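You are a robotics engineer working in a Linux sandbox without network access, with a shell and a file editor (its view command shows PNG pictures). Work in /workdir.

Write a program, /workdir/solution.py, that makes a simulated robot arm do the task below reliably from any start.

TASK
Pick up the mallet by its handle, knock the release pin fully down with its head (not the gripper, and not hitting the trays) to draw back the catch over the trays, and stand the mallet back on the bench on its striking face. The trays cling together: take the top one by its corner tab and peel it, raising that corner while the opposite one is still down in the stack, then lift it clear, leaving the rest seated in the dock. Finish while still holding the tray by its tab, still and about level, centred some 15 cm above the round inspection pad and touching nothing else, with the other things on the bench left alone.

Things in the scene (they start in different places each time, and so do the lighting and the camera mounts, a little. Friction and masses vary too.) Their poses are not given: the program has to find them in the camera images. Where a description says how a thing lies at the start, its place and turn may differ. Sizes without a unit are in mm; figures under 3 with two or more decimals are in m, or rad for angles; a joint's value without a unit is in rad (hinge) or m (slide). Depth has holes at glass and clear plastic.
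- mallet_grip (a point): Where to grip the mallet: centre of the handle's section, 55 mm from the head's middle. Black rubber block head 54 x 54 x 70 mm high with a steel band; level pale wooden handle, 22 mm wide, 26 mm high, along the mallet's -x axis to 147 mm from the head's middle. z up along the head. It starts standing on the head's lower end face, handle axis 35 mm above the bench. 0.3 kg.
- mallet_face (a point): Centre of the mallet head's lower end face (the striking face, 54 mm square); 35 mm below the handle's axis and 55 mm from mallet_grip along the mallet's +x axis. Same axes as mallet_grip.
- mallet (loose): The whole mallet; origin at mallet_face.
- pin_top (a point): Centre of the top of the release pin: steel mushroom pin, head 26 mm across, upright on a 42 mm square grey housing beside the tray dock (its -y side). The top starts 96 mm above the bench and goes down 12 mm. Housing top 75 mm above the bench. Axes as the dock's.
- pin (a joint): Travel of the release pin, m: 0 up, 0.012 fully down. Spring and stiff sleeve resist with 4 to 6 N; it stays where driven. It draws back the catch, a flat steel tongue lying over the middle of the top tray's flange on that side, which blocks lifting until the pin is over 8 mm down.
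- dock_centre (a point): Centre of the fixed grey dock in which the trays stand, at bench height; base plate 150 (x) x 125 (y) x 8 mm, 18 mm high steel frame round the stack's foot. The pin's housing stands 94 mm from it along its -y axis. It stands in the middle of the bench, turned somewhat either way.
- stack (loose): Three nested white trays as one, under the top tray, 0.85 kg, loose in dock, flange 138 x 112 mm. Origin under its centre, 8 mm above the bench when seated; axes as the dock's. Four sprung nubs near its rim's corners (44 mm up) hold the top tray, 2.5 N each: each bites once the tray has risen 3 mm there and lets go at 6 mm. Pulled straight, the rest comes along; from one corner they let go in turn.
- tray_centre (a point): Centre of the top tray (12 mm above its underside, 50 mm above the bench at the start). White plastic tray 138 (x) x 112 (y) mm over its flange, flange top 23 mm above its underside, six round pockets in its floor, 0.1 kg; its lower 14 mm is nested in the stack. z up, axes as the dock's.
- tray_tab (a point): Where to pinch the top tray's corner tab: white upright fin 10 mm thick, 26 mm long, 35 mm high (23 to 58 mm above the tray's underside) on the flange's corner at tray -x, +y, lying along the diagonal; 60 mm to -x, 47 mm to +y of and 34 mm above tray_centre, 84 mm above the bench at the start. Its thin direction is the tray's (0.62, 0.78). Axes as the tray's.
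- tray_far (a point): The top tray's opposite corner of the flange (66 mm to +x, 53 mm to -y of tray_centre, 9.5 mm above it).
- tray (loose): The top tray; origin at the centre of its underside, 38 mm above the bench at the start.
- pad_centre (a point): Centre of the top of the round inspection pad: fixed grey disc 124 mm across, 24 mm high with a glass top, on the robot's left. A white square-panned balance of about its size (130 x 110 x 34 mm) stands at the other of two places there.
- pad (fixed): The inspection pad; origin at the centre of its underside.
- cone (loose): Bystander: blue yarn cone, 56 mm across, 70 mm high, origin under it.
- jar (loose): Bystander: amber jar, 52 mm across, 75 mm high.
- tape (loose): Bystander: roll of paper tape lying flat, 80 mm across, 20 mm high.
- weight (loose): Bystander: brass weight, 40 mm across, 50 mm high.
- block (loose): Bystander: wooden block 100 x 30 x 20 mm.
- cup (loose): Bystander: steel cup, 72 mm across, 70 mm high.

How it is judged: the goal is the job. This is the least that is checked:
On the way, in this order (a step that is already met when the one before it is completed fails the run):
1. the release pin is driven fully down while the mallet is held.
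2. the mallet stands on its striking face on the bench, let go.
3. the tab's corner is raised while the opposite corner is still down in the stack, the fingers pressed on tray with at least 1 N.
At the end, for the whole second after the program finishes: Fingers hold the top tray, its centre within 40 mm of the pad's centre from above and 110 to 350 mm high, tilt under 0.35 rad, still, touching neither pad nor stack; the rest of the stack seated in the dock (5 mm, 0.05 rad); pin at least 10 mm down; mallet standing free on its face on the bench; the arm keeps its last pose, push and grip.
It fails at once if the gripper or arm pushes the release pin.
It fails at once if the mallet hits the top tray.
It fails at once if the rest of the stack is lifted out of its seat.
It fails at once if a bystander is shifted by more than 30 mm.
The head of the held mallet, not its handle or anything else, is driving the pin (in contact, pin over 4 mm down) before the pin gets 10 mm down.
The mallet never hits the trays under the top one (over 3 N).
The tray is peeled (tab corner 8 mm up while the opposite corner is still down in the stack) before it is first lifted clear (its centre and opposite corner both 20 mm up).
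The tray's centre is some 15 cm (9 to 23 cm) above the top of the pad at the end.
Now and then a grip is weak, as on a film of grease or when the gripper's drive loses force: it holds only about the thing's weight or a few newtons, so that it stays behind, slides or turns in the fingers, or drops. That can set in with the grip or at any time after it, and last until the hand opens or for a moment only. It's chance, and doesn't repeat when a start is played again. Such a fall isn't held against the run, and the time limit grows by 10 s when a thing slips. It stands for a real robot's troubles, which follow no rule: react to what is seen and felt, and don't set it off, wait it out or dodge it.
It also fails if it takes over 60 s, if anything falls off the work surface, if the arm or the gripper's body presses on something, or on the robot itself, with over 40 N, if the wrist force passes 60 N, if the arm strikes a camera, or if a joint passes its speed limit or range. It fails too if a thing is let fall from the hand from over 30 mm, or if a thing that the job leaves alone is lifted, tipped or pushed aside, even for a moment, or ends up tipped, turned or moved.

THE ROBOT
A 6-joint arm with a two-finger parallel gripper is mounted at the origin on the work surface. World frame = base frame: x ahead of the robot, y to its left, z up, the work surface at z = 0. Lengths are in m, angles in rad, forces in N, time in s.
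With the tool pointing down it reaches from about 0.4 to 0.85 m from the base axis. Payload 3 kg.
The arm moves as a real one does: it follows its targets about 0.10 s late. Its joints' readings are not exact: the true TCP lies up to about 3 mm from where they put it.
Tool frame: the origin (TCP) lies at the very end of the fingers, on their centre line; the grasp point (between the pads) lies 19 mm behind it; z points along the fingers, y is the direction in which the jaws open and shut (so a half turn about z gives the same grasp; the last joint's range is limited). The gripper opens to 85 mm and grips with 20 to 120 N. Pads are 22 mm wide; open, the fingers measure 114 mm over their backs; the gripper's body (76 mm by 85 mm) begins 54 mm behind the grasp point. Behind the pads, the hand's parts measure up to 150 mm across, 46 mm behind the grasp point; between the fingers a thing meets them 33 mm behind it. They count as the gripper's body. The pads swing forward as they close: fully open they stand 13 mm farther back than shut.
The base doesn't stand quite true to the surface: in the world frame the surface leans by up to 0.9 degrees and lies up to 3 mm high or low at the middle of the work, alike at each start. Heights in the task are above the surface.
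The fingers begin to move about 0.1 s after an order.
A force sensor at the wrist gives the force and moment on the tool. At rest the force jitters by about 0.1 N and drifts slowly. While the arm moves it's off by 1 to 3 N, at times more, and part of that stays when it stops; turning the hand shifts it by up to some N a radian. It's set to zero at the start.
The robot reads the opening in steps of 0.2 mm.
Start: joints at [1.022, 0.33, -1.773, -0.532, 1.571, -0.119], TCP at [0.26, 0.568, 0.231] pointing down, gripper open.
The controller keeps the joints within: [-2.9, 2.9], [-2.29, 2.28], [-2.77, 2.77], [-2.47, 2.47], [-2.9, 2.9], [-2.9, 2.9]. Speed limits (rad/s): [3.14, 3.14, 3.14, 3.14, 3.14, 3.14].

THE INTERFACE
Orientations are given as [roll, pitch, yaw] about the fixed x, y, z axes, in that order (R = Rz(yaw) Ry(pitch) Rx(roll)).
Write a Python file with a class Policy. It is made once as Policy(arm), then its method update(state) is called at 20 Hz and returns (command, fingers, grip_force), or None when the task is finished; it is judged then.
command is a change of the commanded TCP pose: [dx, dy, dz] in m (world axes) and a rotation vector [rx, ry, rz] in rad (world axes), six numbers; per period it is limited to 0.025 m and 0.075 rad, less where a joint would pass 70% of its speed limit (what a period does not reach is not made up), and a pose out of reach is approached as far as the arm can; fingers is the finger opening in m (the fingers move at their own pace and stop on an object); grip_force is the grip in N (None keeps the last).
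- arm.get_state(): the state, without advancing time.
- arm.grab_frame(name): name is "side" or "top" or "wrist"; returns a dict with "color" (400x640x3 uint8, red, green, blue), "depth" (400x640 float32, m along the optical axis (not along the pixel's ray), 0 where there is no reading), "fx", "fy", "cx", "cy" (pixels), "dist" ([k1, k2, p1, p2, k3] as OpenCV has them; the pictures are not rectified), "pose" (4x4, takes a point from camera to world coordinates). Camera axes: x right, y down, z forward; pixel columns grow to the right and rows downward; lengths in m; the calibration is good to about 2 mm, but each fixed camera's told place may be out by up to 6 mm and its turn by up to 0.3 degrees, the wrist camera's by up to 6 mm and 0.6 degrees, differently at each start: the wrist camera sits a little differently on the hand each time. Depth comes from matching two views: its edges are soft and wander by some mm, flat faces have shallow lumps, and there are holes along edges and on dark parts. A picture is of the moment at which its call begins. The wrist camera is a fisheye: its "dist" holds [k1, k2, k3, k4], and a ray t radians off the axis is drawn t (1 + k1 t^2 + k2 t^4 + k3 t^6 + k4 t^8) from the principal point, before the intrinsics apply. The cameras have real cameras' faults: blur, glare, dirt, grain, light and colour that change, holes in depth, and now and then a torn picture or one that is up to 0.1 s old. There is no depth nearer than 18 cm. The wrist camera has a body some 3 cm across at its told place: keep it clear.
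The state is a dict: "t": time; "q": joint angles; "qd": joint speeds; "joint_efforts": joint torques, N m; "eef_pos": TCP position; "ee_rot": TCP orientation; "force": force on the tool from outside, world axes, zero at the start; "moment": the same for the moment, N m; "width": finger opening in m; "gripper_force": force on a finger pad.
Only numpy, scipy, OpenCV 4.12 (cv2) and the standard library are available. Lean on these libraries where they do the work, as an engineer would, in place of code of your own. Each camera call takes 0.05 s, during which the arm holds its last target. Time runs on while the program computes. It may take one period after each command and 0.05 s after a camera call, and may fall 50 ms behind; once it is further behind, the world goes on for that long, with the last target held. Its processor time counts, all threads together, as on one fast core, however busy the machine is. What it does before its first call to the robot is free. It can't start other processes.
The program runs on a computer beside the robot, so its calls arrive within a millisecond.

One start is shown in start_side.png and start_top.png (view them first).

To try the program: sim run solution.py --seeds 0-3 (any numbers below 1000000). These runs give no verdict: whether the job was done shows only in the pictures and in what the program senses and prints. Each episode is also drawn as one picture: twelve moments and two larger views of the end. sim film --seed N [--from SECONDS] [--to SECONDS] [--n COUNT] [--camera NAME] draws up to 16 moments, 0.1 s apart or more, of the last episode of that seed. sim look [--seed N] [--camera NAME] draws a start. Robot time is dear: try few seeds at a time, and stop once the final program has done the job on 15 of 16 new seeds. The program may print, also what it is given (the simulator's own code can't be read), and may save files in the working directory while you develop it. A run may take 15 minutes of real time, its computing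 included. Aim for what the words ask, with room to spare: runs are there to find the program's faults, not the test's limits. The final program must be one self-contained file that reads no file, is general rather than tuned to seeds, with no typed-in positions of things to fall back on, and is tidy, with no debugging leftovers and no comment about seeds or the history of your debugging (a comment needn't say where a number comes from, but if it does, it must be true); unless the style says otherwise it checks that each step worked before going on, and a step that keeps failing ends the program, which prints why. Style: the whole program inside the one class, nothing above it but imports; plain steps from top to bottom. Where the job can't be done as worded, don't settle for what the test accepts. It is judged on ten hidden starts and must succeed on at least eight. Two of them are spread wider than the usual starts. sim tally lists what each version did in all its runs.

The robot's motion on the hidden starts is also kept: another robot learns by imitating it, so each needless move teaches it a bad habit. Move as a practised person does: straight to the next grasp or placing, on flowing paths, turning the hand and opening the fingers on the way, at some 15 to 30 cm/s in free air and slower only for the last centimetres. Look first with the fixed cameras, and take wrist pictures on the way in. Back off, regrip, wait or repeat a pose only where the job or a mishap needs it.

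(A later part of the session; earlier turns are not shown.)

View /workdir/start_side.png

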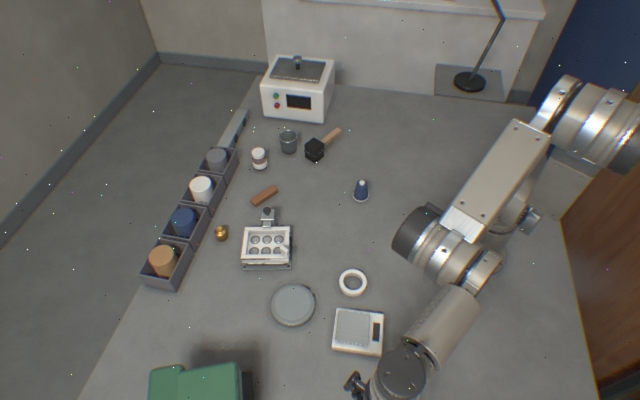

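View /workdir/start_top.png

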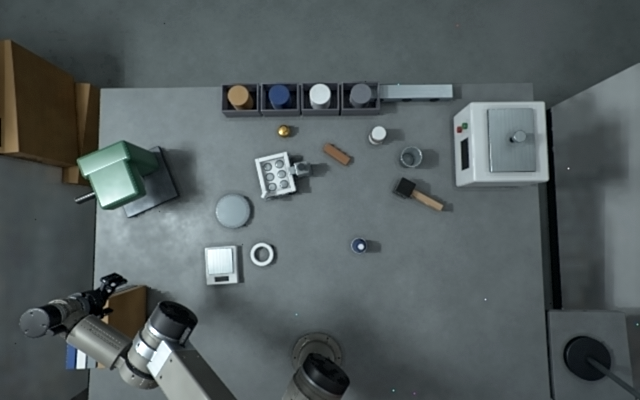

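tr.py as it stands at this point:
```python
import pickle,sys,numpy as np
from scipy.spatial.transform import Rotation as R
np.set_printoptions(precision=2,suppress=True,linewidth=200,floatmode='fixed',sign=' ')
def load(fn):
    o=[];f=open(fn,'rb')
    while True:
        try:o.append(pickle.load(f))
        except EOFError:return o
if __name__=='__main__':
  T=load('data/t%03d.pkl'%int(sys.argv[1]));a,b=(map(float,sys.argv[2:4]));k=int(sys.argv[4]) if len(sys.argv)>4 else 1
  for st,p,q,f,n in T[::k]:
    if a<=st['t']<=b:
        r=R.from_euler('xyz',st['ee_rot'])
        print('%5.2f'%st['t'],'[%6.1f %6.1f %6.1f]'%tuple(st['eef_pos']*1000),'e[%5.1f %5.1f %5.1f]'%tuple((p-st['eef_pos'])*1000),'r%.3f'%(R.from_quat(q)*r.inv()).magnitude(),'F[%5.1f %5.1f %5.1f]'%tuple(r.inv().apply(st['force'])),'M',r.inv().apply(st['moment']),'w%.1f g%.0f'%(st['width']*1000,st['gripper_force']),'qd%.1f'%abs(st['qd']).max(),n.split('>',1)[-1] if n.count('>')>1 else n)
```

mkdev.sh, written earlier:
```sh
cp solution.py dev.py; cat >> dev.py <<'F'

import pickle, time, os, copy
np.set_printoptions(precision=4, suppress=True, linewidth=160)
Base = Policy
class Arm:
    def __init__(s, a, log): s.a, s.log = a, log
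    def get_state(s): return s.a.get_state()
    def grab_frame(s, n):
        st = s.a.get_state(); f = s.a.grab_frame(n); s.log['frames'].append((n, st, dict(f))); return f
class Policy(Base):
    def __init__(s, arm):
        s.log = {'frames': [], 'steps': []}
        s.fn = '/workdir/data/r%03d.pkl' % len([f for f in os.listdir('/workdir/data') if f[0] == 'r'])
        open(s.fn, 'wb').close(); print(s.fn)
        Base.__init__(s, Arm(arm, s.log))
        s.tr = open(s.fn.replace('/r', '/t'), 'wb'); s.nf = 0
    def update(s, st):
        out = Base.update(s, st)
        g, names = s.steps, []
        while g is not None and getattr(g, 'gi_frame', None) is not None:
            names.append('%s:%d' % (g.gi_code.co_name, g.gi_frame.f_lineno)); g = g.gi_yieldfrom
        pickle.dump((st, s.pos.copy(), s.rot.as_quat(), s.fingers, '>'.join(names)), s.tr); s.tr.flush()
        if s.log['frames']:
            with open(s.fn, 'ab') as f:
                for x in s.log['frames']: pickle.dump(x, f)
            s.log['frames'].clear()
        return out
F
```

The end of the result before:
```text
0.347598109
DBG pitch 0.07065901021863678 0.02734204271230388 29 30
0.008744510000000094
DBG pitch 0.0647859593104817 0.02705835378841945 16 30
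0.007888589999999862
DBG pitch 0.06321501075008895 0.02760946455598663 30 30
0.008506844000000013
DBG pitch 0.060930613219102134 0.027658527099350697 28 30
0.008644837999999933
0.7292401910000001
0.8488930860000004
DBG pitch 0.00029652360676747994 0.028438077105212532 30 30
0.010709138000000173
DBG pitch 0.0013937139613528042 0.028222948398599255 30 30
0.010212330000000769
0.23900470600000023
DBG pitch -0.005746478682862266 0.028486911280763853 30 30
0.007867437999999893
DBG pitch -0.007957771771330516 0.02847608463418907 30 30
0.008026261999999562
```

```bash
cd /workdir; sh mkdev.sh; sim run dev.py --seeds 6-11 | grep -v -e shift -e '^ *\[' -e 'DBG pad'
```

```text
seed 6: ran (22.53 s, 0.48 s of it while the program computed)
  peaks (forces smoothed over 0.04 s; joint_speed as a share of its limit): {'wrist_N': 32.84, 'joint_speed': 0.41}
  printed:
    /workdir/data/r007.pkl
    DBG search mallet 0.019757608 0.5736738703339882 [ 0.3985 -0.1528  0.    ] 2.032270096481077
    DBG search dock 0.016908953 0.6327985739750446 [ 0.6519 -0.0815  0.    ] -0.2863952611203265
    DBG reach mallet 0.99800796812749 [ 0.0046 -0.0007 -0.0006] [ 0.0033 -0.0131  0.0064] -0.009073538115465598
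    DBG reach mallet 0.9959432048681541 [-0.0004 -0.0001 -0.0001] [ 0.0018 -0.0087  0.0001] -0.010438292533647343
    DBG pitch -0.015245289729541187 0.028401381067642104 27 30
    DBG depth 0.012496861651531618
    DBG pitch -0.002684363435999912 0.02801325650747731 30 30
    DBG stand 0.9887850467289719 [ 0.0016  0.0004 -0.0008] 0.013467573405328009
    DBG reach tray 0.9810725552050473 [-0.0029  0.0025 -0.0001] [ 0.0003  0.0011 -0.0038] -0.010499130152921156
    DBG reach tray 0.9888888888888889 [0.0002 0.0003 0.0001] [0.0002 0.003  0.0004] -0.010502771372609378
    13.8 s: the grip has gone weak
    DBG near 0.9889589905362776 [ 0.6543 -0.0789  0.038 ] [-0.0018 -0.0005 -0.2923]
    DBG reach tray 0.9857369255150554 [ 0.0002 -0.0002 -0.    ] [-0.0014 -0.0009 -0.0072] -0.010441278955945661
    DBG reach tray 0.9795539033457249 [-0.0004 -0.0001  0.0001] [-0.0018 -0.0003  0.0044] -0.010441278955945661
    DBG sag 0 0
    DBG sag 0 0
    DBG sag 0 0
    DBG final 0.7732793522267206 [-0.0014 -0.0033  0.002 ] 0.054394276585310423
    21.2 s: pin down, mallet standing, tray held over the pad
seed 7: ran (19.19 s, 0.39 s of it while the program computed)
  peaks (forces smoothed over 0.04 s; joint_speed as a share of its limit): {'wrist_N': 18.0, 'joint_speed': 0.28}
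  printed:
    /workdir/data/r008.pkl
    DBG search mallet 0.017304422 0.5517241379310345 [ 0.4869 -0.2498  0.    ] 1.7791394741044784
    DBG search dock 0.017911129 0.7127158555729984 [0.5371 0.0859 0.    ] -0.2628095720932687
    DBG reach mallet 0.9937759336099585 [ 0.0004 -0.0031 -0.0007] [ 0.0012 -0.0142 -0.0019] -0.00918823560212576
    DBG reach mallet 0.9960474308300395 [0.001  0.0002 0.0002] [ 0.0001 -0.0038 -0.0039] -0.009988547539989174
    DBG pitch -0.002636492301827782 0.02794922645159828 30 30
    DBG depth 0.011533708234363269
    DBG pitch 0.0031544508173389704 0.02758828997666397 30 30
    DBG stand 0.9941434846266471 [-0.0008  0.0001 -0.0007] 0.007845315224406261
    DBG reach tray 0.9724025974025974 [ 0.0001  0.0043 -0.0001] [ 0.0001  0.0016 -0.0072] -0.010089482542478344
    DBG reach tray 0.9828326180257511 [0.0003 0.0001 0.0001] [-0.0016  0.0014  0.0265] -0.00934371741229073
    DBG sag 0 0
    DBG sag 0 0
    DBG sag 0 0
    DBG final 0.82174688057041 [-0.0025 -0.0006  0.0011] 0.0300168643938299
    17.9 s: pin down, mallet standing, tray held over the pad
seed 8: ran (20.33 s, 0.28 s of it while the program computed)
  peaks (forces smoothed over 0.04 s; joint_speed as a share of its limit): {'wrist_N': 22.95, 'joint_speed': 0.28}
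  printed:
    /workdir/data/r006.pkl
    DBG search mallet 0.019602953 0.5942857142857143 [ 0.4792 -0.318   0.    ] 1.1642068336087037
    DBG search dock 0.01623666 0.6666666666666666 [0.549  0.0762 0.    ] 0.3290829518451783
    DBG reach mallet 0.9985185185185185 [ 0.0012  0.0091 -0.0003] [0.0026 0.004  0.0166] -0.009375859232843703
    DBG reach mallet 1.0 [-0.0009  0.     -0.0002] [-0.006  -0.0102  0.0077] -0.010724509280820239
    DBG pitch 0.0005723579277417713 0.02929098363819711 30 30
    DBG depth 0.011960174343103147
    DBG pitch -0.0031417437037958434 0.02951124307377361 29 30
    DBG stand 0.9978947368421053 [ 0.0006  0.0006 -0.0005] 0.012493438808913761
    DBG reach tray 0.9792993630573248 [0.0018 0.0018 0.0002] [-0.0011 -0.0008 -0.0306] -0.01071531139942065
    DBG reach tray 0.9871086556169429 [-0.0003  0.0002  0.0001] [-0.0017 -0.0008  0.0028] -0.010027268421246953
    DBG sag 0 0
    DBG sag 0 0
    DBG sag 0 0
    DBG final 0.8470790378006873 [-0.0013 -0.0089  0.0024] 0.005357533756865497
    19.0 s: pin down, mallet standing, tray held over the pad
seed 9: ran (19.94 s, 0.39 s of it while the program computed)
  peaks (forces smoothed over 0.04 s; joint_speed as a share of its limit): {'wrist_N': 31.78, 'joint_speed': 0.23}
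  printed:
    /workdir/data/r009.pkl
    DBG search mallet 0.017848993 0.6584867075664622 [ 0.5524 -0.3163  0.    ] 1.6108565628571765
    DBG search dock 0.018322483 0.6814310051107325 [0.5956 0.0459 0.    ] 0.28568986919636624
    DBG reach mallet 0.9890510948905109 [-0.0058 -0.0044 -0.0005] [-0.0007  0.0095  0.017 ] -0.00917039603614311
    DBG reach mallet 0.9905838041431262 [-0.0002 -0.     -0.0003] [-0.0008 -0.0191  0.0027] -0.008613810810353027
    DBG pitch 0.013562803798305047 0.028930561165974793 15 30
    DBG depth 0.013652464552180624
    DBG pitch 0.013719709042602534 0.029038273630876722 30 30
    DBG stand 1.0 [ 0.0004  0.0005 -0.0006] 0.011228768036610588
    DBG reach tray 0.9748322147651006 [0.0021 0.0024 0.    ] [-0.0011 -0.0027  0.0045] -0.008650288751005146
    DBG reach tray 0.984081041968162 [0.0001 0.0002 0.0001] [-0.0019 -0.0022 -0.0021] -0.008942335316719768
    DBG sag 0 0
    DBG sag 0 0
    DBG sag 0 0
    DBG final 0.789838337182448 [0.0011 0.0017 0.004 ] 0.034881485712512594
    18.6 s: pin down, mallet standing, tray held over the pad
seed 10: ran (19.12 s, 0.17 s of it while the program computed)
  peaks (forces smoothed over 0.04 s; joint_speed as a share of its limit): {'wrist_N': 30.36, 'joint_speed': 0.23}
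  printed:
    /workdir/data/r010.pkl
    DBG search mallet 0.018879928 0.4853932584269663 [ 0.5541 -0.2762  0.    ] 1.8809628910592655
    DBG search dock 0.016031204 0.6858638743455497 [ 0.6573 -0.0008  0.    ] -0.1970203684985485
    DBG reach mallet 0.994 [ 0.0041 -0.0036 -0.0003] [ 0.0032 -0.0044 -0.0106] -0.0072979478483164925
    DBG reach mallet 0.9962049335863378 [ 0. -0. -0.] [ 0.0028 -0.0081  0.0001] -0.006879917898797202
    DBG pitch 0.0071032576397868225 0.02871040693961668 29 30
    DBG depth 0.012403517046747733
    DBG pitch -0.005129832022457911 0.029934235383001485 21 30
    DBG stand 1.0 [-0.0008  0.0011 -0.0004] 0.009559826649725553
    DBG reach tray 0.9788617886178862 [-0.0028  0.0032  0.0002] [-0.0019 -0.0002  0.0287] -0.00685793387851074
    DBG reach tray 0.9904942965779467 [ 0.0002  0.     -0.    ] [-0.0023 -0.0004  0.0009] -0.007777279370778137
    DBG sag 26 0.0006964680882634265
    DBG sag 21 0.0011639890787985517
    DBG sag 28 0.0005785900732311298
    DBG final 0.8310911808669657 [-0.0003  0.0037  0.004 ] 0.009619604997929115
    17.8 s: pin down, mallet standing, tray held over the pad
seed 11: ran (26.4 s, 0.2 s of it while the program computed)
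  peaks (forces smoothed over 0.04 s; joint_speed as a share of its limit): {'wrist_N': 17.31, 'joint_speed': 0.37}
  printed:
    /workdir/data/r011.pkl
    DBG search mallet 0.021854775 0.5648854961832062 [ 0.3737 -0.3218  0.    ] 1.4059975742999076
    DBG search dock 0.01788747 0.6649122807017543 [ 0.4984 -0.0182  0.    ] -0.5263220093941867
    DBG reach mallet 0.9980506822612085 [ 0.0053  0.0007 -0.0008] [-0.0034 -0.0053  0.0363] -0.007957240591722101
    DBG reach mallet 0.9869402985074627 [-0.0011 -0.      0.0001] [-0.0011 -0.0084  0.0079] -0.007576386553500562
    DBG pitch 0.0020444459810625495 0.02826515094365563 30 30
    DBG depth 0.012390042550912528
    DBG pitch 0.0014703470320338898 0.028229437726787602 30 30
    DBG stand 0.9913419913419913 [ 0.      0.0005 -0.0006] 0.0054304869255072975
    DBG reach tray 0.9791666666666666 [-0.0046  0.0043 -0.0001] [ 0.0002 -0.0005  0.0021] -0.007560518261854735
    DBG reach tray 0.9851301115241635 [0.0002 0.0003 0.0001] [-0.0008 -0.0008  0.0075] -0.007168455890796597
    14.8 s: the grip has gone weak
    DBG near 0.9854604200323102 [ 0.4997 -0.0137  0.0379] [-0.0024 -0.     -0.5234]
    DBG reach tray 0.9806763285024155 [-0.0002 -0.     -0.    ] [-0.0001 -0.0005 -0.0009] -0.007140671315937612
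    DBG reach tray 0.9866920152091255 [ 0.0002 -0.0002  0.0001] [-0.0027 -0.0005 -0.0023] -0.007140671315937612
    18.1 s: the grip has gone weak
    DBG near 0.9761904761904762 [ 0.4984 -0.013   0.038 ] [-0.0022  0.0006 -0.5305]
    DBG reach tray 0.988673139158576 [ 0.0004 -0.0002 -0.0001] [-0.0011 -0.0011  0.01  ] -0.007100970639536139
    DBG reach tray 0.9841269841269841 [-0.0003  0.      0.    ] [-0.0008  0.0006 -0.0051] -0.007100970639536139
    DBG sag 27 0.0014717228086527333
    DBG sag 26 0.001525976987736901
    DBG sag 24 0.001804882872212723
    DBG final 0.7863436123348018 [-0.0047 -0.0006  0.0021] 0.012403539312317444
    25.1 s: pin down, mallet standing, tray held over the pad
seed 6 drawn, picture: /workdir/pics/film_15_6.png
seed 7 drawn, picture: /workdir/pics/film_15_7.png
seed 8 drawn, picture: /workdir/pics/film_15_8.png
seed 9 drawn, picture: /workdir/pics/film_15_9.png
seed 10 drawn, picture: /workdir/pics/film_15_10.png
seed 11 drawn, picture: /workdir/pics/film_15_11.png
6 run
```

```bash
cd /workdir; c(){ python3 tr.py "$@" | cut -c1-135; echo; }; c 7 13.3 14.3; c 11 14.2 15.2; c 11 17.5 18.4; c 8 13.4 16 ; python3 - <<'E'
from tr import *
for r in range(6,12):
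    T=load('data/t%03d.pkl'%r);d={}
    for st,p,q,f,n in T:
        k=n.split('>')[1].split(':')[0] if '>' in n else n
        d[k]=max(d.get(k,(0,0)),(round(float(np.linalg.norm(st['force'])),1),round(st['t'],2)))
    print(r,d)
E
```

```text
13.34 [ 608.7  -17.4   67.2] e[  0.8  -1.7   0.8] r0.007 F[  1.9   1.5  -1.2] M [-0.22  0.20  0.01] w9.0 g59 qd0.0 job:79>peel_and_lift
13.39 [ 608.7  -17.5   67.2] e[  1.1  -2.2   1.7] r0.011 F[  1.7   1.7  -1.2] M [-0.22  0.17  0.02] w9.0 g59 qd0.0 job:79>peel_and_lift
13.44 [ 608.2  -17.3   66.7] e[  1.9  -2.8   3.2] r0.015 F[  1.5  -1.1  -6.0] M [ 0.36  0.14 -0.05] w9.2 g51 qd0.1 job:79>peel_and_lift
13.49 [ 606.8  -17.2   65.0] e[  3.6  -3.4   6.0] r0.017 F[  0.9  -0.6  -3.4] M [ 0.29  0.09 -0.08] w9.4 g36 qd0.2 job:79>peel_and_lift
13.54 [ 606.5  -16.6   64.4] e[  4.3  -4.4   7.9] r0.019 F[  0.7   0.8  -1.2] M [-0.05  0.10 -0.03] w9.4 g34 qd0.2 job:79>peel_and_lift
13.59 [ 606.8  -16.4   65.2] e[  4.2  -5.0   8.4] r0.019 F[  0.6   0.9   0.9] M [-0.08 -0.01 -0.01] w9.4 g34 qd0.3 job:79>peel_and_lift
13.64 [ 607.6  -17.1   67.0] e[  3.6  -4.7   7.9] r0.021 F[  1.3   0.8   0.7] M [-0.07  0.01 -0.01] w9.4 g33 qd0.3 job:79>peel_and_lift
13.69 [ 608.5  -18.0   69.1] e[  3.0  -4.2   7.2] r0.022 F[  0.9   1.6   2.3] M [-0.15 -0.01 -0.02] w9.4 g33 qd0.3 job:79>peel_and_lift
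13.74 [ 609.1  -18.8   71.0] e[  2.6  -3.7   6.7] r0.023 F[  0.5   1.3   2.5] M [-0.10 -0.10  0.04] w9.4 g32 qd0.3 job:79>peel_and_lift
13.79 [ 609.4  -19.5   72.7] e[  2.4  -3.2   6.5] r0.024 F[  0.6   1.6   2.0] M [-0.04 -0.08  0.03] w9.4 g30 qd0.3 job:79>peel_and_lift
13.84 [ 609.8  -20.0   74.3] e[  1.4  -1.8   3.3] r0.006 F[  0.8   1.2   1.8] M [ 0.02 -0.03  0.03] w9.4 g28 qd0.3 recover_tray:245>go:
13.89 [ 610.0  -20.3   75.7] e[  0.5  -0.5   0.2] r0.023 F[  1.5   0.8   1.7] M [ 0.09  0.04 -0.00] w9.4 g27 qd0.2 recover_tray:245>go:
13.94 [ 610.1  -20.4   76.2] e[ -0.2   0.6  -1.9] r0.039 F[  1.8   1.4   2.4] M [-0.04  0.24 -0.02] w9.4 g26 qd0.0 recover_tray:245>go:
13.99 [ 611.6  -21.0   77.9] e[ -2.3   2.1  -5.3] r0.044 F[ -0.2   1.1   3.1] M [-0.17 -0.06  0.05] w9.4 g28 qd0.5 recover_tray:245>go:
14.04 [ 613.0  -22.4   79.9] e[ -4.4   4.5  -8.9] r0.037 F[  1.1   1.8   0.7] M [-0.24 -0.06  0.00] w9.2 g33 qd0.5 recover_tray:245>go:
14.09 [ 613.2  -22.5   79.7] e[ -4.9   5.1  -9.6] r0.024 F[  1.3   0.9   0.5] M [-0.06  0.10 -0.02] w9.2 g33 qd0.5 recover_tray:245>go:
14.14 [ 612.7  -22.0   78.4] e[ -4.4   4.5  -8.3] r0.013 F[  1.1   1.2   0.4] M [-0.13  0.08  0.01] w9.2 g33 qd0.4 recover_tray:250>let
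14.19 [ 612.1  -21.4   77.1] e[ -3.8   3.9  -7.0] r0.009 F[  1.2   0.9   0.3] M [-0.13  0.16  0.04] w9.2 g33 qd0.2 recover_tray:250>let
14.24 [ 611.5  -20.9   76.0] e[ -3.2   3.4  -5.8] r0.008 F[  1.6   1.2   0.2] M [-0.11  0.17  0.01] w9.2 g33 qd0.1 recover_tray:250>let
14.29 [ 610.9  -20.2   74.9] e[ -2.6   2.8  -4.8] r0.007 F[  0.8   0.7  -0.3] M [-0.03  0.01 -0.04] w15.1 g0 qd0.0 recover_tray:250>let

14.20 [ 470.2   56.5   67.1] e[ -1.6   0.7  -1.6] r0.004 F[ -0.4  -0.0  -0.4] M [-0.02  0.01 -0.01] w31.9 g0 qd0.0 grasp_tab:167>close_
14.25 [ 469.8   56.8   66.9] e[ -1.3   0.4  -1.4] r0.003 F[ -0.7  -0.2  -0.4] M [-0.01  0.00  0.00] w31.9 g0 qd0.0 grasp_tab:167>close_
14.30 [ 469.6   57.0   66.8] e[ -1.0   0.2  -1.2] r0.002 F[ -0.8  -0.1  -0.3] M [-0.00  0.01 -0.01] w26.1 g0 qd0.0 grasp_tab:167>close_
14.35 [ 469.3   57.2   66.6] e[ -0.8   0.0  -1.1] r0.002 F[ -0.9  -0.1  -0.1] M [-0.00  0.01 -0.01] w18.6 g0 qd0.0 grasp_tab:167>close_
14.40 [ 469.1   57.4   66.5] e[ -0.6  -0.1  -0.9] r0.002 F[ -0.6   0.1  -0.4] M [-0.00 -0.00 -0.01] w11.2 g0 qd0.0 grasp_tab:167>close_
14.45 [ 469.2   57.2   66.6] e[ -0.7  -0.0  -1.1] r0.002 F[ -0.0   1.2  -2.2] M [-0.24  0.17  0.14] w9.0 g59 qd0.0 grasp_tab:167>close_
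14.50 [ 469.2   57.3   66.6] e[ -0.3  -0.9  -0.5] r0.003 F[  0.5   0.9  -1.7] M [-0.14  0.29  0.13] w9.0 g59 qd0.0 job:79>peel_and_lift
14.55 [ 469.2   57.2   66.6] e[ -0.1  -1.4   0.0] r0.005 F[  0.4   0.9  -1.9] M [-0.15  0.23  0.12] w9.0 g59 qd0.0 job:79>peel_and_lift
14.60 [ 469.2   57.3   66.6] e[  0.1  -2.0   0.8] r0.007 F[  0.4   0.9  -1.7] M [-0.14  0.24  0.11] w9.0 g59 qd0.0 job:79>peel_and_lift
14.65 [ 469.2   57.3   66.6] e[  0.3  -2.6   1.6] r0.011 F[ -0.1   1.2  -1.4] M [-0.25  0.13  0.15] w9.0 g59 qd0.0 job:79>peel_and_lift
14.70 [ 468.8   57.3   66.3] e[  0.9  -3.1   3.0] r0.016 F[ -0.7  -0.4  -4.1] M [ 0.13  0.11  0.04] w9.2 g42 qd0.1 job:79>peel_and_lift
14.75 [ 467.7   57.2   65.9] e[  2.3  -3.5   4.5] r0.020 F[ -1.1  -2.5  -2.7] M [ 0.53  0.01 -0.08] w9.4 g30 qd0.2 job:79>peel_and_lift
14.80 [ 466.7   57.2   66.0] e[  3.5  -4.0   5.7] r0.021 F[ -1.5  -1.8  -0.5] M [ 0.42 -0.08 -0.07] w9.6 g29 qd0.2 job:79>peel_and_lift
14.85 [ 465.8   56.7   66.5] e[  3.6  -1.9   4.2] r0.010 F[ -2.7  -0.9   0.3] M [ 0.38 -0.17 -0.13] w9.6 g29 qd0.2 recover_tray:245>go:
14.90 [ 466.2   56.0   67.9] e[  2.6   0.5   2.0] r0.023 F[ -1.5  -1.0  -0.6] M [ 0.21 -0.11 -0.09] w9.6 g29 qd0.2 recover_tray:245>go:
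14.95 [ 466.5   55.8   68.5] e[  2.1   1.4   1.0] r0.024 F[ -1.2  -0.7   0.5] M [ 0.14 -0.02 -0.09] w9.6 g29 qd0.0 recover_tray:245>go:
15.00 [ 467.5   55.6   69.6] e[  1.1   1.6  -0.1] r0.018 F[ -0.6   1.0   1.8] M [-0.25 -0.00 -0.01] w9.6 g28 qd0.2 recover_tray:250>let
15.05 [ 469.6   55.1   71.8] e[ -1.1   2.1  -2.3] r0.005 F[  0.0   1.0   0.6] M [-0.29  0.10  0.08] w9.6 g27 qd0.2 recover_tray:250>let
15.10 [ 470.4   55.2   72.5] e[ -1.9   2.0  -3.0] r0.004 F[ -0.3   0.9   0.8] M [-0.29  0.09  0.09] w9.6 g26 qd0.1 recover_tray:250>let
15.15 [ 470.6   55.6   72.5] e[ -2.1   1.6  -3.0] r0.005 F[ -0.7  -0.1  -0.7] M [ 0.01  0.01 -0.00] w15.5 g0 qd0.0 recover_tray:250>let
15.20 [ 470.7   55.8   72.4] e[ -2.1   1.4  -2.8] r0.005 F[ -0.7   0.1  -0.3] M [-0.00  0.02 -0.01] w22.7 g0 qd0.0 recover_tray:250>let

17.50 [ 472.3   56.1   67.5] e[ -1.4   0.4  -2.0] r0.004 F[ -0.4  -0.1   0.1] M [-0.00  0.01 -0.01] w31.9 g0 qd0.0 grasp_tab:167>close_
17.55 [ 472.0   56.1   67.2] e[ -1.1   0.4  -1.7] r0.004 F[ -0.3  -0.5   0.0] M [-0.00 -0.00 -0.00] w31.9 g0 qd0.0 grasp_tab:167>close_
17.60 [ 471.8   56.1   67.0] e[ -0.9   0.4  -1.4] r0.004 F[ -0.3  -0.6   0.2] M [ 0.00 -0.00  0.01] w26.1 g0 qd0.0 grasp_tab:167>close_
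17.65 [ 471.5   56.1   66.8] e[ -0.7   0.4  -1.2] r0.004 F[ -0.3  -0.5   0.2] M [-0.00 -0.00 -0.01] w18.6 g0 qd0.0 grasp_tab:167>close_
17.70 [ 471.4   56.1   66.6] e[ -0.5   0.4  -1.1] r0.003 F[ -0.0  -0.4   0.2] M [-0.00 -0.01  0.00] w11.2 g0 qd0.0 grasp_tab:167>close_
17.75 [ 471.6   56.1   66.8] e[ -0.7   0.4  -1.2] r0.004 F[  0.1  -0.1  -1.7] M [-0.06  0.15  0.08] w9.0 g59 qd0.0 grasp_tab:167>close_
17.80 [ 471.5   56.1   66.7] e[ -0.3  -0.5  -0.6] r0.004 F[  0.0   0.2  -1.2] M [-0.04  0.17  0.07] w9.0 g59 qd0.0 job:79>peel_and_lift
17.85 [ 471.5   56.1   66.7] e[ -0.1  -1.1  -0.1] r0.006 F[  0.0   0.2  -1.0] M [-0.04  0.17  0.07] w9.0 g59 qd0.0 job:79>peel_and_lift
17.90 [ 471.6   56.1   66.8] e[  0.1  -1.6   0.6] r0.009 F[  0.2   0.2  -1.1] M [-0.04  0.20  0.07] w9.0 g59 qd0.0 job:79>peel_and_lift
17.95 [ 471.5   56.3   66.7] e[  0.3  -2.4   1.5] r0.012 F[  0.9   0.5  -0.8] M [-0.16  0.26  0.10] w9.0 g59 qd0.0 job:79>peel_and_lift
18.00 [ 471.2   56.8   66.3] e[  0.9  -3.4   2.9] r0.014 F[  1.0  -0.4  -1.1] M [ 0.02  0.16  0.07] w9.8 g19 qd0.1 job:79>peel_and_lift
18.05 [ 469.9   57.6   65.6] e[  1.4  -2.3   3.8] r0.005 F[ -0.6  -0.4  -0.1] M [ 0.09 -0.01 -0.01] w10.0 g5 qd0.2 recover_tray:245>go:
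18.10 [ 469.0   57.4   65.8] e[  1.9  -1.0   3.8] r0.014 F[ -0.3  -0.6   0.3] M [ 0.25 -0.02 -0.05] w10.0 g4 qd0.1 recover_tray:245>go:
18.15 [ 469.1   57.3   66.6] e[  1.7  -0.9   2.9] r0.013 F[ -0.3  -0.0  -0.5] M [ 0.04 -0.01  0.00] w10.0 g2 qd0.0 recover_tray:245>go:
18.20 [ 469.3   57.3   67.2] e[  1.5  -0.8   2.4] r0.012 F[ -0.7   0.0   0.4] M [-0.02 -0.03  0.01] w10.0 g2 qd0.0 recover_tray:250>let
18.25 [ 469.5   56.6   67.5] e[  1.4  -0.1   2.0] r0.009 F[ -0.6  -0.6   0.4] M [ 0.10 -0.01 -0.03] w10.0 g3 qd0.1 recover_tray:250>let
18.30 [ 469.7   56.2   67.9] e[  1.2   0.3   1.7] r0.007 F[ -0.6  -0.4   0.1] M [ 0.12 -0.02 -0.03] w10.0 g3 qd0.0 recover_tray:250>let
18.35 [ 469.7   55.9   68.2] e[  1.1   0.6   1.4] r0.007 F[ -0.2  -0.1  -0.1] M [-0.00  0.01 -0.00] w15.9 g0 qd0.0 recover_tray:250>let
18.40 [ 469.8   55.7   68.4] e[  1.0   0.8   1.2] r0.006 F[ -0.4  -0.1  -0.1] M [ 0.01  0.00  0.00] w23.3 g0 qd0.0 recover_tray:250>let

13.41 [ 496.4  145.5  116.1] e[ -5.3   1.5 -25.7] r0.019 F[  0.5   1.0   0.2] M [-0.02  0.01  0.01] w31.9 g0 qd0.6 grasp_tab:166>reach_
13.46 [ 496.4  145.5  108.6] e[ -5.4   1.6 -25.4] r0.018 F[  0.6   0.2   0.2] M [-0.03  0.02  0.00] w31.9 g0 qd0.6 grasp_tab:166>reach_
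13.51 [ 496.5  145.6  101.0] e[ -5.4   1.5 -23.8] r0.018 F[  0.5   1.1   0.0] M [-0.05  0.01  0.01] w31.9 g0 qd0.6 grasp_tab:166>reach_
13.56 [ 496.5  145.6   93.6] e[ -5.4   1.5 -21.1] r0.017 F[  0.9   1.2   0.9] M [-0.04  0.00  0.02] w31.9 g0 qd0.6 grasp_tab:166>reach_
13.61 [ 496.4  145.6   86.7] e[ -5.4   1.5 -17.7] r0.016 F[  0.2   0.5   1.1] M [-0.03  0.01  0.02] w31.9 g0 qd0.5 grasp_tab:166>reach_
13.66 [ 496.4  145.6   80.9] e[ -5.4   1.5 -14.2] r0.015 F[  0.5   1.4   1.0] M [-0.02 -0.01  0.01] w31.9 g0 qd0.4 grasp_tab:166>reach_
13.71 [ 496.4  145.6   76.4] e[ -5.3   1.5 -10.5] r0.014 F[  0.3   1.3   1.0] M [-0.04  0.00  0.00] w31.9 g0 qd0.3 grasp_tab:166>reach_
13.76 [ 496.0  145.5   72.9] e[ -5.0   1.6  -7.0] r0.013 F[  1.1   0.9   0.5] M [-0.04  0.01  0.00] w31.9 g0 qd0.2 grasp_tab:167>close_
13.81 [ 495.2  145.6   70.3] e[ -4.2   1.6  -4.5] r0.011 F[  0.7   0.7   0.2] M [-0.03  0.02  0.01] w31.9 g0 qd0.1 grasp_tab:167>close_
13.86 [ 494.4  145.9   68.8] e[ -3.3   1.2  -3.0] r0.008 F[  0.3   0.8   0.5] M [-0.03  0.01  0.01] w31.9 g0 qd0.0 grasp_tab:167>close_
13.91 [ 493.7  146.2   68.1] e[ -2.7   0.9  -2.3] r0.007 F[  0.2   0.8   0.2] M [-0.03  0.00  0.01] w31.9 g0 qd0.0 grasp_tab:167>close_
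13.96 [ 493.1  146.5   67.7] e[ -2.1   0.6  -1.9] r0.005 F[  0.2   0.9   0.2] M [-0.04  0.00  0.02] w31.9 g0 qd0.0 grasp_tab:167>close_
14.01 [ 492.7  146.8   67.4] e[ -1.6   0.3  -1.6] r0.004 F[  0.2   0.8   0.3] M [-0.03  0.01  0.00] w31.9 g0 qd0.0 grasp_tab:167>close_
14.06 [ 492.3  147.0   67.3] e[ -1.3   0.1  -1.5] r0.003 F[  0.4   0.7   0.2] M [-0.02  0.01  0.01] w31.9 g0 qd0.0 grasp_tab:167>close_
14.11 [ 492.0  147.2   67.1] e[ -1.0  -0.0  -1.2] r0.002 F[  0.5   0.6   0.4] M [-0.04  0.00  0.00] w26.1 g0 qd0.0 grasp_tab:167>close_
14.16 [ 491.8  147.3   66.9] e[ -0.8  -0.1  -1.1] r0.002 F[  0.3   0.9   0.2] M [-0.01 -0.00  0.01] w18.6 g0 qd0.0 grasp_tab:167>close_
14.21 [ 491.6  147.4   66.8] e[ -0.6  -0.2  -1.0] r0.002 F[  0.4   1.1   0.1] M [-0.03  0.01  0.01] w11.2 g0 qd0.0 grasp_tab:167>close_
14.26 [ 491.7  147.2   66.9] e[ -0.7  -0.1  -1.1] r0.002 F[  1.2   2.1  -1.7] M [-0.24  0.15  0.14] w9.0 g59 qd0.0 grasp_tab:167>close_
14.31 [ 491.7  147.2   66.9] e[ -0.1  -0.8  -0.5] r0.003 F[  1.6   2.1  -1.6] M [-0.25  0.27  0.18] w9.0 g59 qd0.0 job:79>peel_and_lift
14.36 [ 491.7  147.2   66.9] e[  0.3  -1.3   0.0] r0.005 F[  1.5   2.1  -1.7] M [-0.24  0.26  0.15] w9.0 g59 qd0.0 job:79>peel_and_lift
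14.41 [ 491.7  147.2   66.9] e[  0.6  -1.8   0.7] r0.008 F[  1.5   2.1  -1.8] M [-0.26  0.24  0.17] w9.0 g59 qd0.0 job:79>peel_and_lift
14.46 [ 491.7  147.2   66.9] e[  1.0  -2.2   1.6] r0.012 F[  1.0   3.1  -2.4] M [-0.44  0.14  0.22] w9.0 g59 qd0.0 job:79>peel_and_lift
14.51 [ 491.6  147.2   66.8] e[  1.4  -2.7   2.8] r0.017 F[ -1.2  -0.1 -22.1] M [ 0.18 -0.00  0.15] w9.0 g62 qd0.1 job:79>peel_and_lift
14.56 [ 490.9  147.1   66.7] e[  2.4  -3.0   4.0] r0.022 F[  3.4  -2.7 -17.8] M [ 0.74  1.01 -0.01] w9.0 g62 qd0.1 job:79>peel_and_lift
14.61 [ 490.1  146.8   66.8] e[  3.5  -3.1   5.1] r0.025 F[  2.5  -1.7 -13.9] M [ 0.76  0.93 -0.07] w9.0 g61 qd0.2 job:79>peel_and_lift
14.66 [ 489.5  146.7   66.9] e[  4.4  -3.4   6.3] r0.027 F[  0.8  -1.8  -6.8] M [ 1.05  0.90 -0.10] w9.0 g60 qd0.2 job:79>peel_and_lift
14.71 [ 489.2  146.5   67.5] e[  5.0  -3.6   7.1] r0.028 F[  0.3  -1.7  -6.7] M [ 0.95  0.86 -0.17] w9.0 g60 qd0.2 job:79>peel_and_lift
14.76 [ 489.3  146.2   68.5] e[  5.1  -3.6   7.5] r0.030 F[ -0.6  -2.3  -6.1] M [ 0.76  0.78 -0.23] w9.0 g60 qd0.3 job:79>peel_and_lift
14.81 [ 489.4  145.9   69.6] e[  5.2  -3.6   7.8] r0.031 F[ -0.9  -2.1  -5.8] M [ 0.70  0.75 -0.24] w9.0 g60 qd0.3 job:79>peel_and_lift
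14.86 [ 489.6  145.6   70.9] e[  5.1  -3.6   7.9] r0.032 F[ -0.4  -2.3  -5.6] M [ 0.69  0.73 -0.21] w9.0 g60 qd0.3 job:79>peel_and_lift
14.91 [ 489.6  145.2   72.0] e[  5.3  -3.4   8.2] r0.032 F[  0.8  -1.8  -2.5] M [ 0.68  0.98 -0.31] w9.0 g59 qd0.3 job:79>peel_and_lift
14.96 [ 489.7  144.7   73.2] e[  5.3  -3.0   8.3] r0.033 F[  1.9  -1.3  -1.4] M [ 0.59  1.12 -0.27] w9.0 g59 qd0.3 job:79>peel_and_lift
15.01 [ 489.9  144.4   74.5] e[  5.2  -2.8   8.2] r0.032 F[  2.1  -1.4  -1.5] M [ 0.71  1.18 -0.26] w9.0 g59 qd0.3 job:79>peel_and_lift
15.06 [ 490.0  144.2   75.9] e[  5.0  -2.6   8.1] r0.032 F[  2.6  -1.5  -1.4] M [ 0.79  1.24 -0.21] w9.0 g59 qd0.3 job:79>peel_and_lift
15.11 [ 490.2  144.0   77.1] e[  4.8  -2.4   7.8] r0.031 F[  2.3  -0.9  -1.4] M [ 0.64  1.18 -0.15] w9.0 g59 qd0.3 job:79>peel_and_lift
15.16 [ 490.4  143.9   78.5] e[  4.5  -2.2   7.3] r0.028 F[  2.4  -1.1  -0.0] M [ 0.51  1.23 -0.11] w9.0 g59 qd0.3 job:79>peel_and_lift
15.21 [ 490.9  144.0   80.3] e[  3.8  -2.2   6.3] r0.023 F[  1.8   0.4  -2.9] M [-0.15  0.92  0.12] w9.0 g60 qd0.3 job:79>peel_and_lift
15.26 [ 491.5  143.7   82.1] e[  3.0  -1.6   5.2] r0.020 F[  0.1   0.1  -1.8] M [-0.09  0.39  0.16] w9.0 g59 qd0.3 job:79>peel_and_lift
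15.31 [ 491.9  143.4   83.5] e[  2.4  -1.0   4.2] r0.017 F[  1.1   1.6  -0.5] M [-0.29  0.32  0.15] w9.0 g59 qd0.2 job:79>peel_and_lift
15.36 [ 492.2  143.2   84.7] e[  1.8  -0.4   3.2] r0.014 F[  1.3   2.0   0.5] M [-0.29  0.27  0.15] w9.0 g59 qd0.2 job:79>peel_and_lift
15.41 [ 492.5  143.1   85.8] e[  1.2   0.0   2.3] r0.010 F[  1.1   2.2   1.3] M [-0.31  0.20  0.16] w9.0 g59 qd0.1 job:79>peel_and_lift
15.46 [ 492.7  143.0   86.6] e[  0.9   0.3   1.5] r0.007 F[  1.0   2.0   1.3] M [-0.32  0.17  0.16] w9.0 g59 qd0.1 job:79>peel_and_lift
15.51 [ 492.9  143.1   87.2] e[  0.7   0.2   3.3] r0.004 F[  1.3   2.4   0.6] M [-0.34  0.31  0.18] w9.0 g59 qd0.1 peel_and_lift:185>go
15.61 [ 493.1  143.3   88.0] e[  0.4  -0.1   6.5] r0.002 F[  1.3   2.1   1.2] M [-0.21  0.30  0.14] w9.0 g59 qd0.0 peel_and_lift:185>go
15.66 [ 493.1  143.5   89.2] e[  0.4  -0.3   9.4] r0.001 F[  0.7   1.5   1.6] M [-0.05  0.10  0.03] w9.0 g59 qd0.2 peel_and_lift:185>go
15.71 [ 493.1  143.6   91.9] e[  0.4  -0.4  10.7] r0.001 F[  0.5  -0.2   2.5] M [ 0.06 -0.08 -0.04] w9.0 g59 qd0.3 peel_and_lift:185>go
15.76 [ 493.1  143.7   95.6] e[  0.3  -0.6  10.9] r0.001 F[  0.8   0.9   1.4] M [-0.05  0.09  0.03] w9.0 g59 qd0.3 peel_and_lift:185>go
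15.81 [ 493.3  143.7   99.8] e[  0.1  -0.6  10.8] r0.001 F[  0.5   0.4   1.4] M [-0.02  0.05 -0.01] w9.0 g59 qd0.3 peel_and_lift:185>go
15.86 [ 493.4  143.8  104.0] e[ -0.1  -0.6  13.1] r0.012 F[  0.1   0.6   0.7] M [-0.02  0.06  0.01] w9.0 g59 qd0.3 peel_and_lift:189>go
15.91 [ 493.4  143.7  108.1] e[ -0.2  -0.6  17.9] r0.037 F[  0.5   0.3   1.4] M [ 0.00  0.08  0.02] w9.0 g59 qd0.3 peel_and_lift:189>go
15.96 [ 493.3  143.7  113.2] e[ -0.3  -0.6  22.4] r0.066 F[  0.4   1.0   1.9] M [ 0.02  0.03  0.01] w9.0 g59 qd0.3 peel_and_lift:189>go

6 {'grasp_mallet': (6.6, 5.58), 'knock_pin': (17.7, 8.38), 'stand_mallet': (7.8, 10.88), 'grasp_tab': (3.7, 13.28), 'peel_and_lift': (26.9, 15.43), 'present_tray': (4.2, 16.93), '': (2.0, 19.03)}
7 {'grasp_mallet': (10.8, 5.19), 'knock_pin': (21.6, 7.59), 'stand_mallet': (4.6, 9.24), 'grasp_tab': (3.0, 10.89), 'peel_and_lift': (39.7, 17.09), 'recover_tray': (3.3, 13.94), 'present_tray': (3.3, 18.54), '': (1.5, 21.23)}
8 {'grasp_mallet': (7.8, 5.36), 'knock_pin': (17.5, 7.86), 'stand_mallet': (4.9, 10.11), 'grasp_tab': (3.0, 14.26), 'peel_and_lift': (22.1, 14.51), 'present_tray': (2.9, 16.01), '': (1.2, 17.89)}
9 {'grasp_mallet': (6.9, 5.57), 'knock_pin': (18.8, 8.32), 'stand_mallet': (4.6, 9.47), 'grasp_tab': (4.3, 11.67), 'peel_and_lift': (39.1, 15.07), 'present_tray': (3.9, 16.77), '': (1.7, 18.64)}
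10 {'grasp_mallet': (7.3, 5.32), 'knock_pin': (17.6, 7.72), 'stand_mallet': (21.2, 9.87), 'grasp_tab': (3.2, 12.22), 'peel_and_lift': (35.8, 14.02), 'present_tray': (2.8, 15.87), '': (1.6, 17.82)}
11 {'grasp_mallet': (7.7, 5.5), 'knock_pin': (19.3, 8.0), 'stand_mallet': (5.3, 10.2), 'grasp_tab': (2.5, 14.45), 'peel_and_lift': (14.5, 21.15), 'recover_tray': (2.9, 14.85), 'present_tray': (2.4, 22.65), '': (1.1, 25.1)}
```

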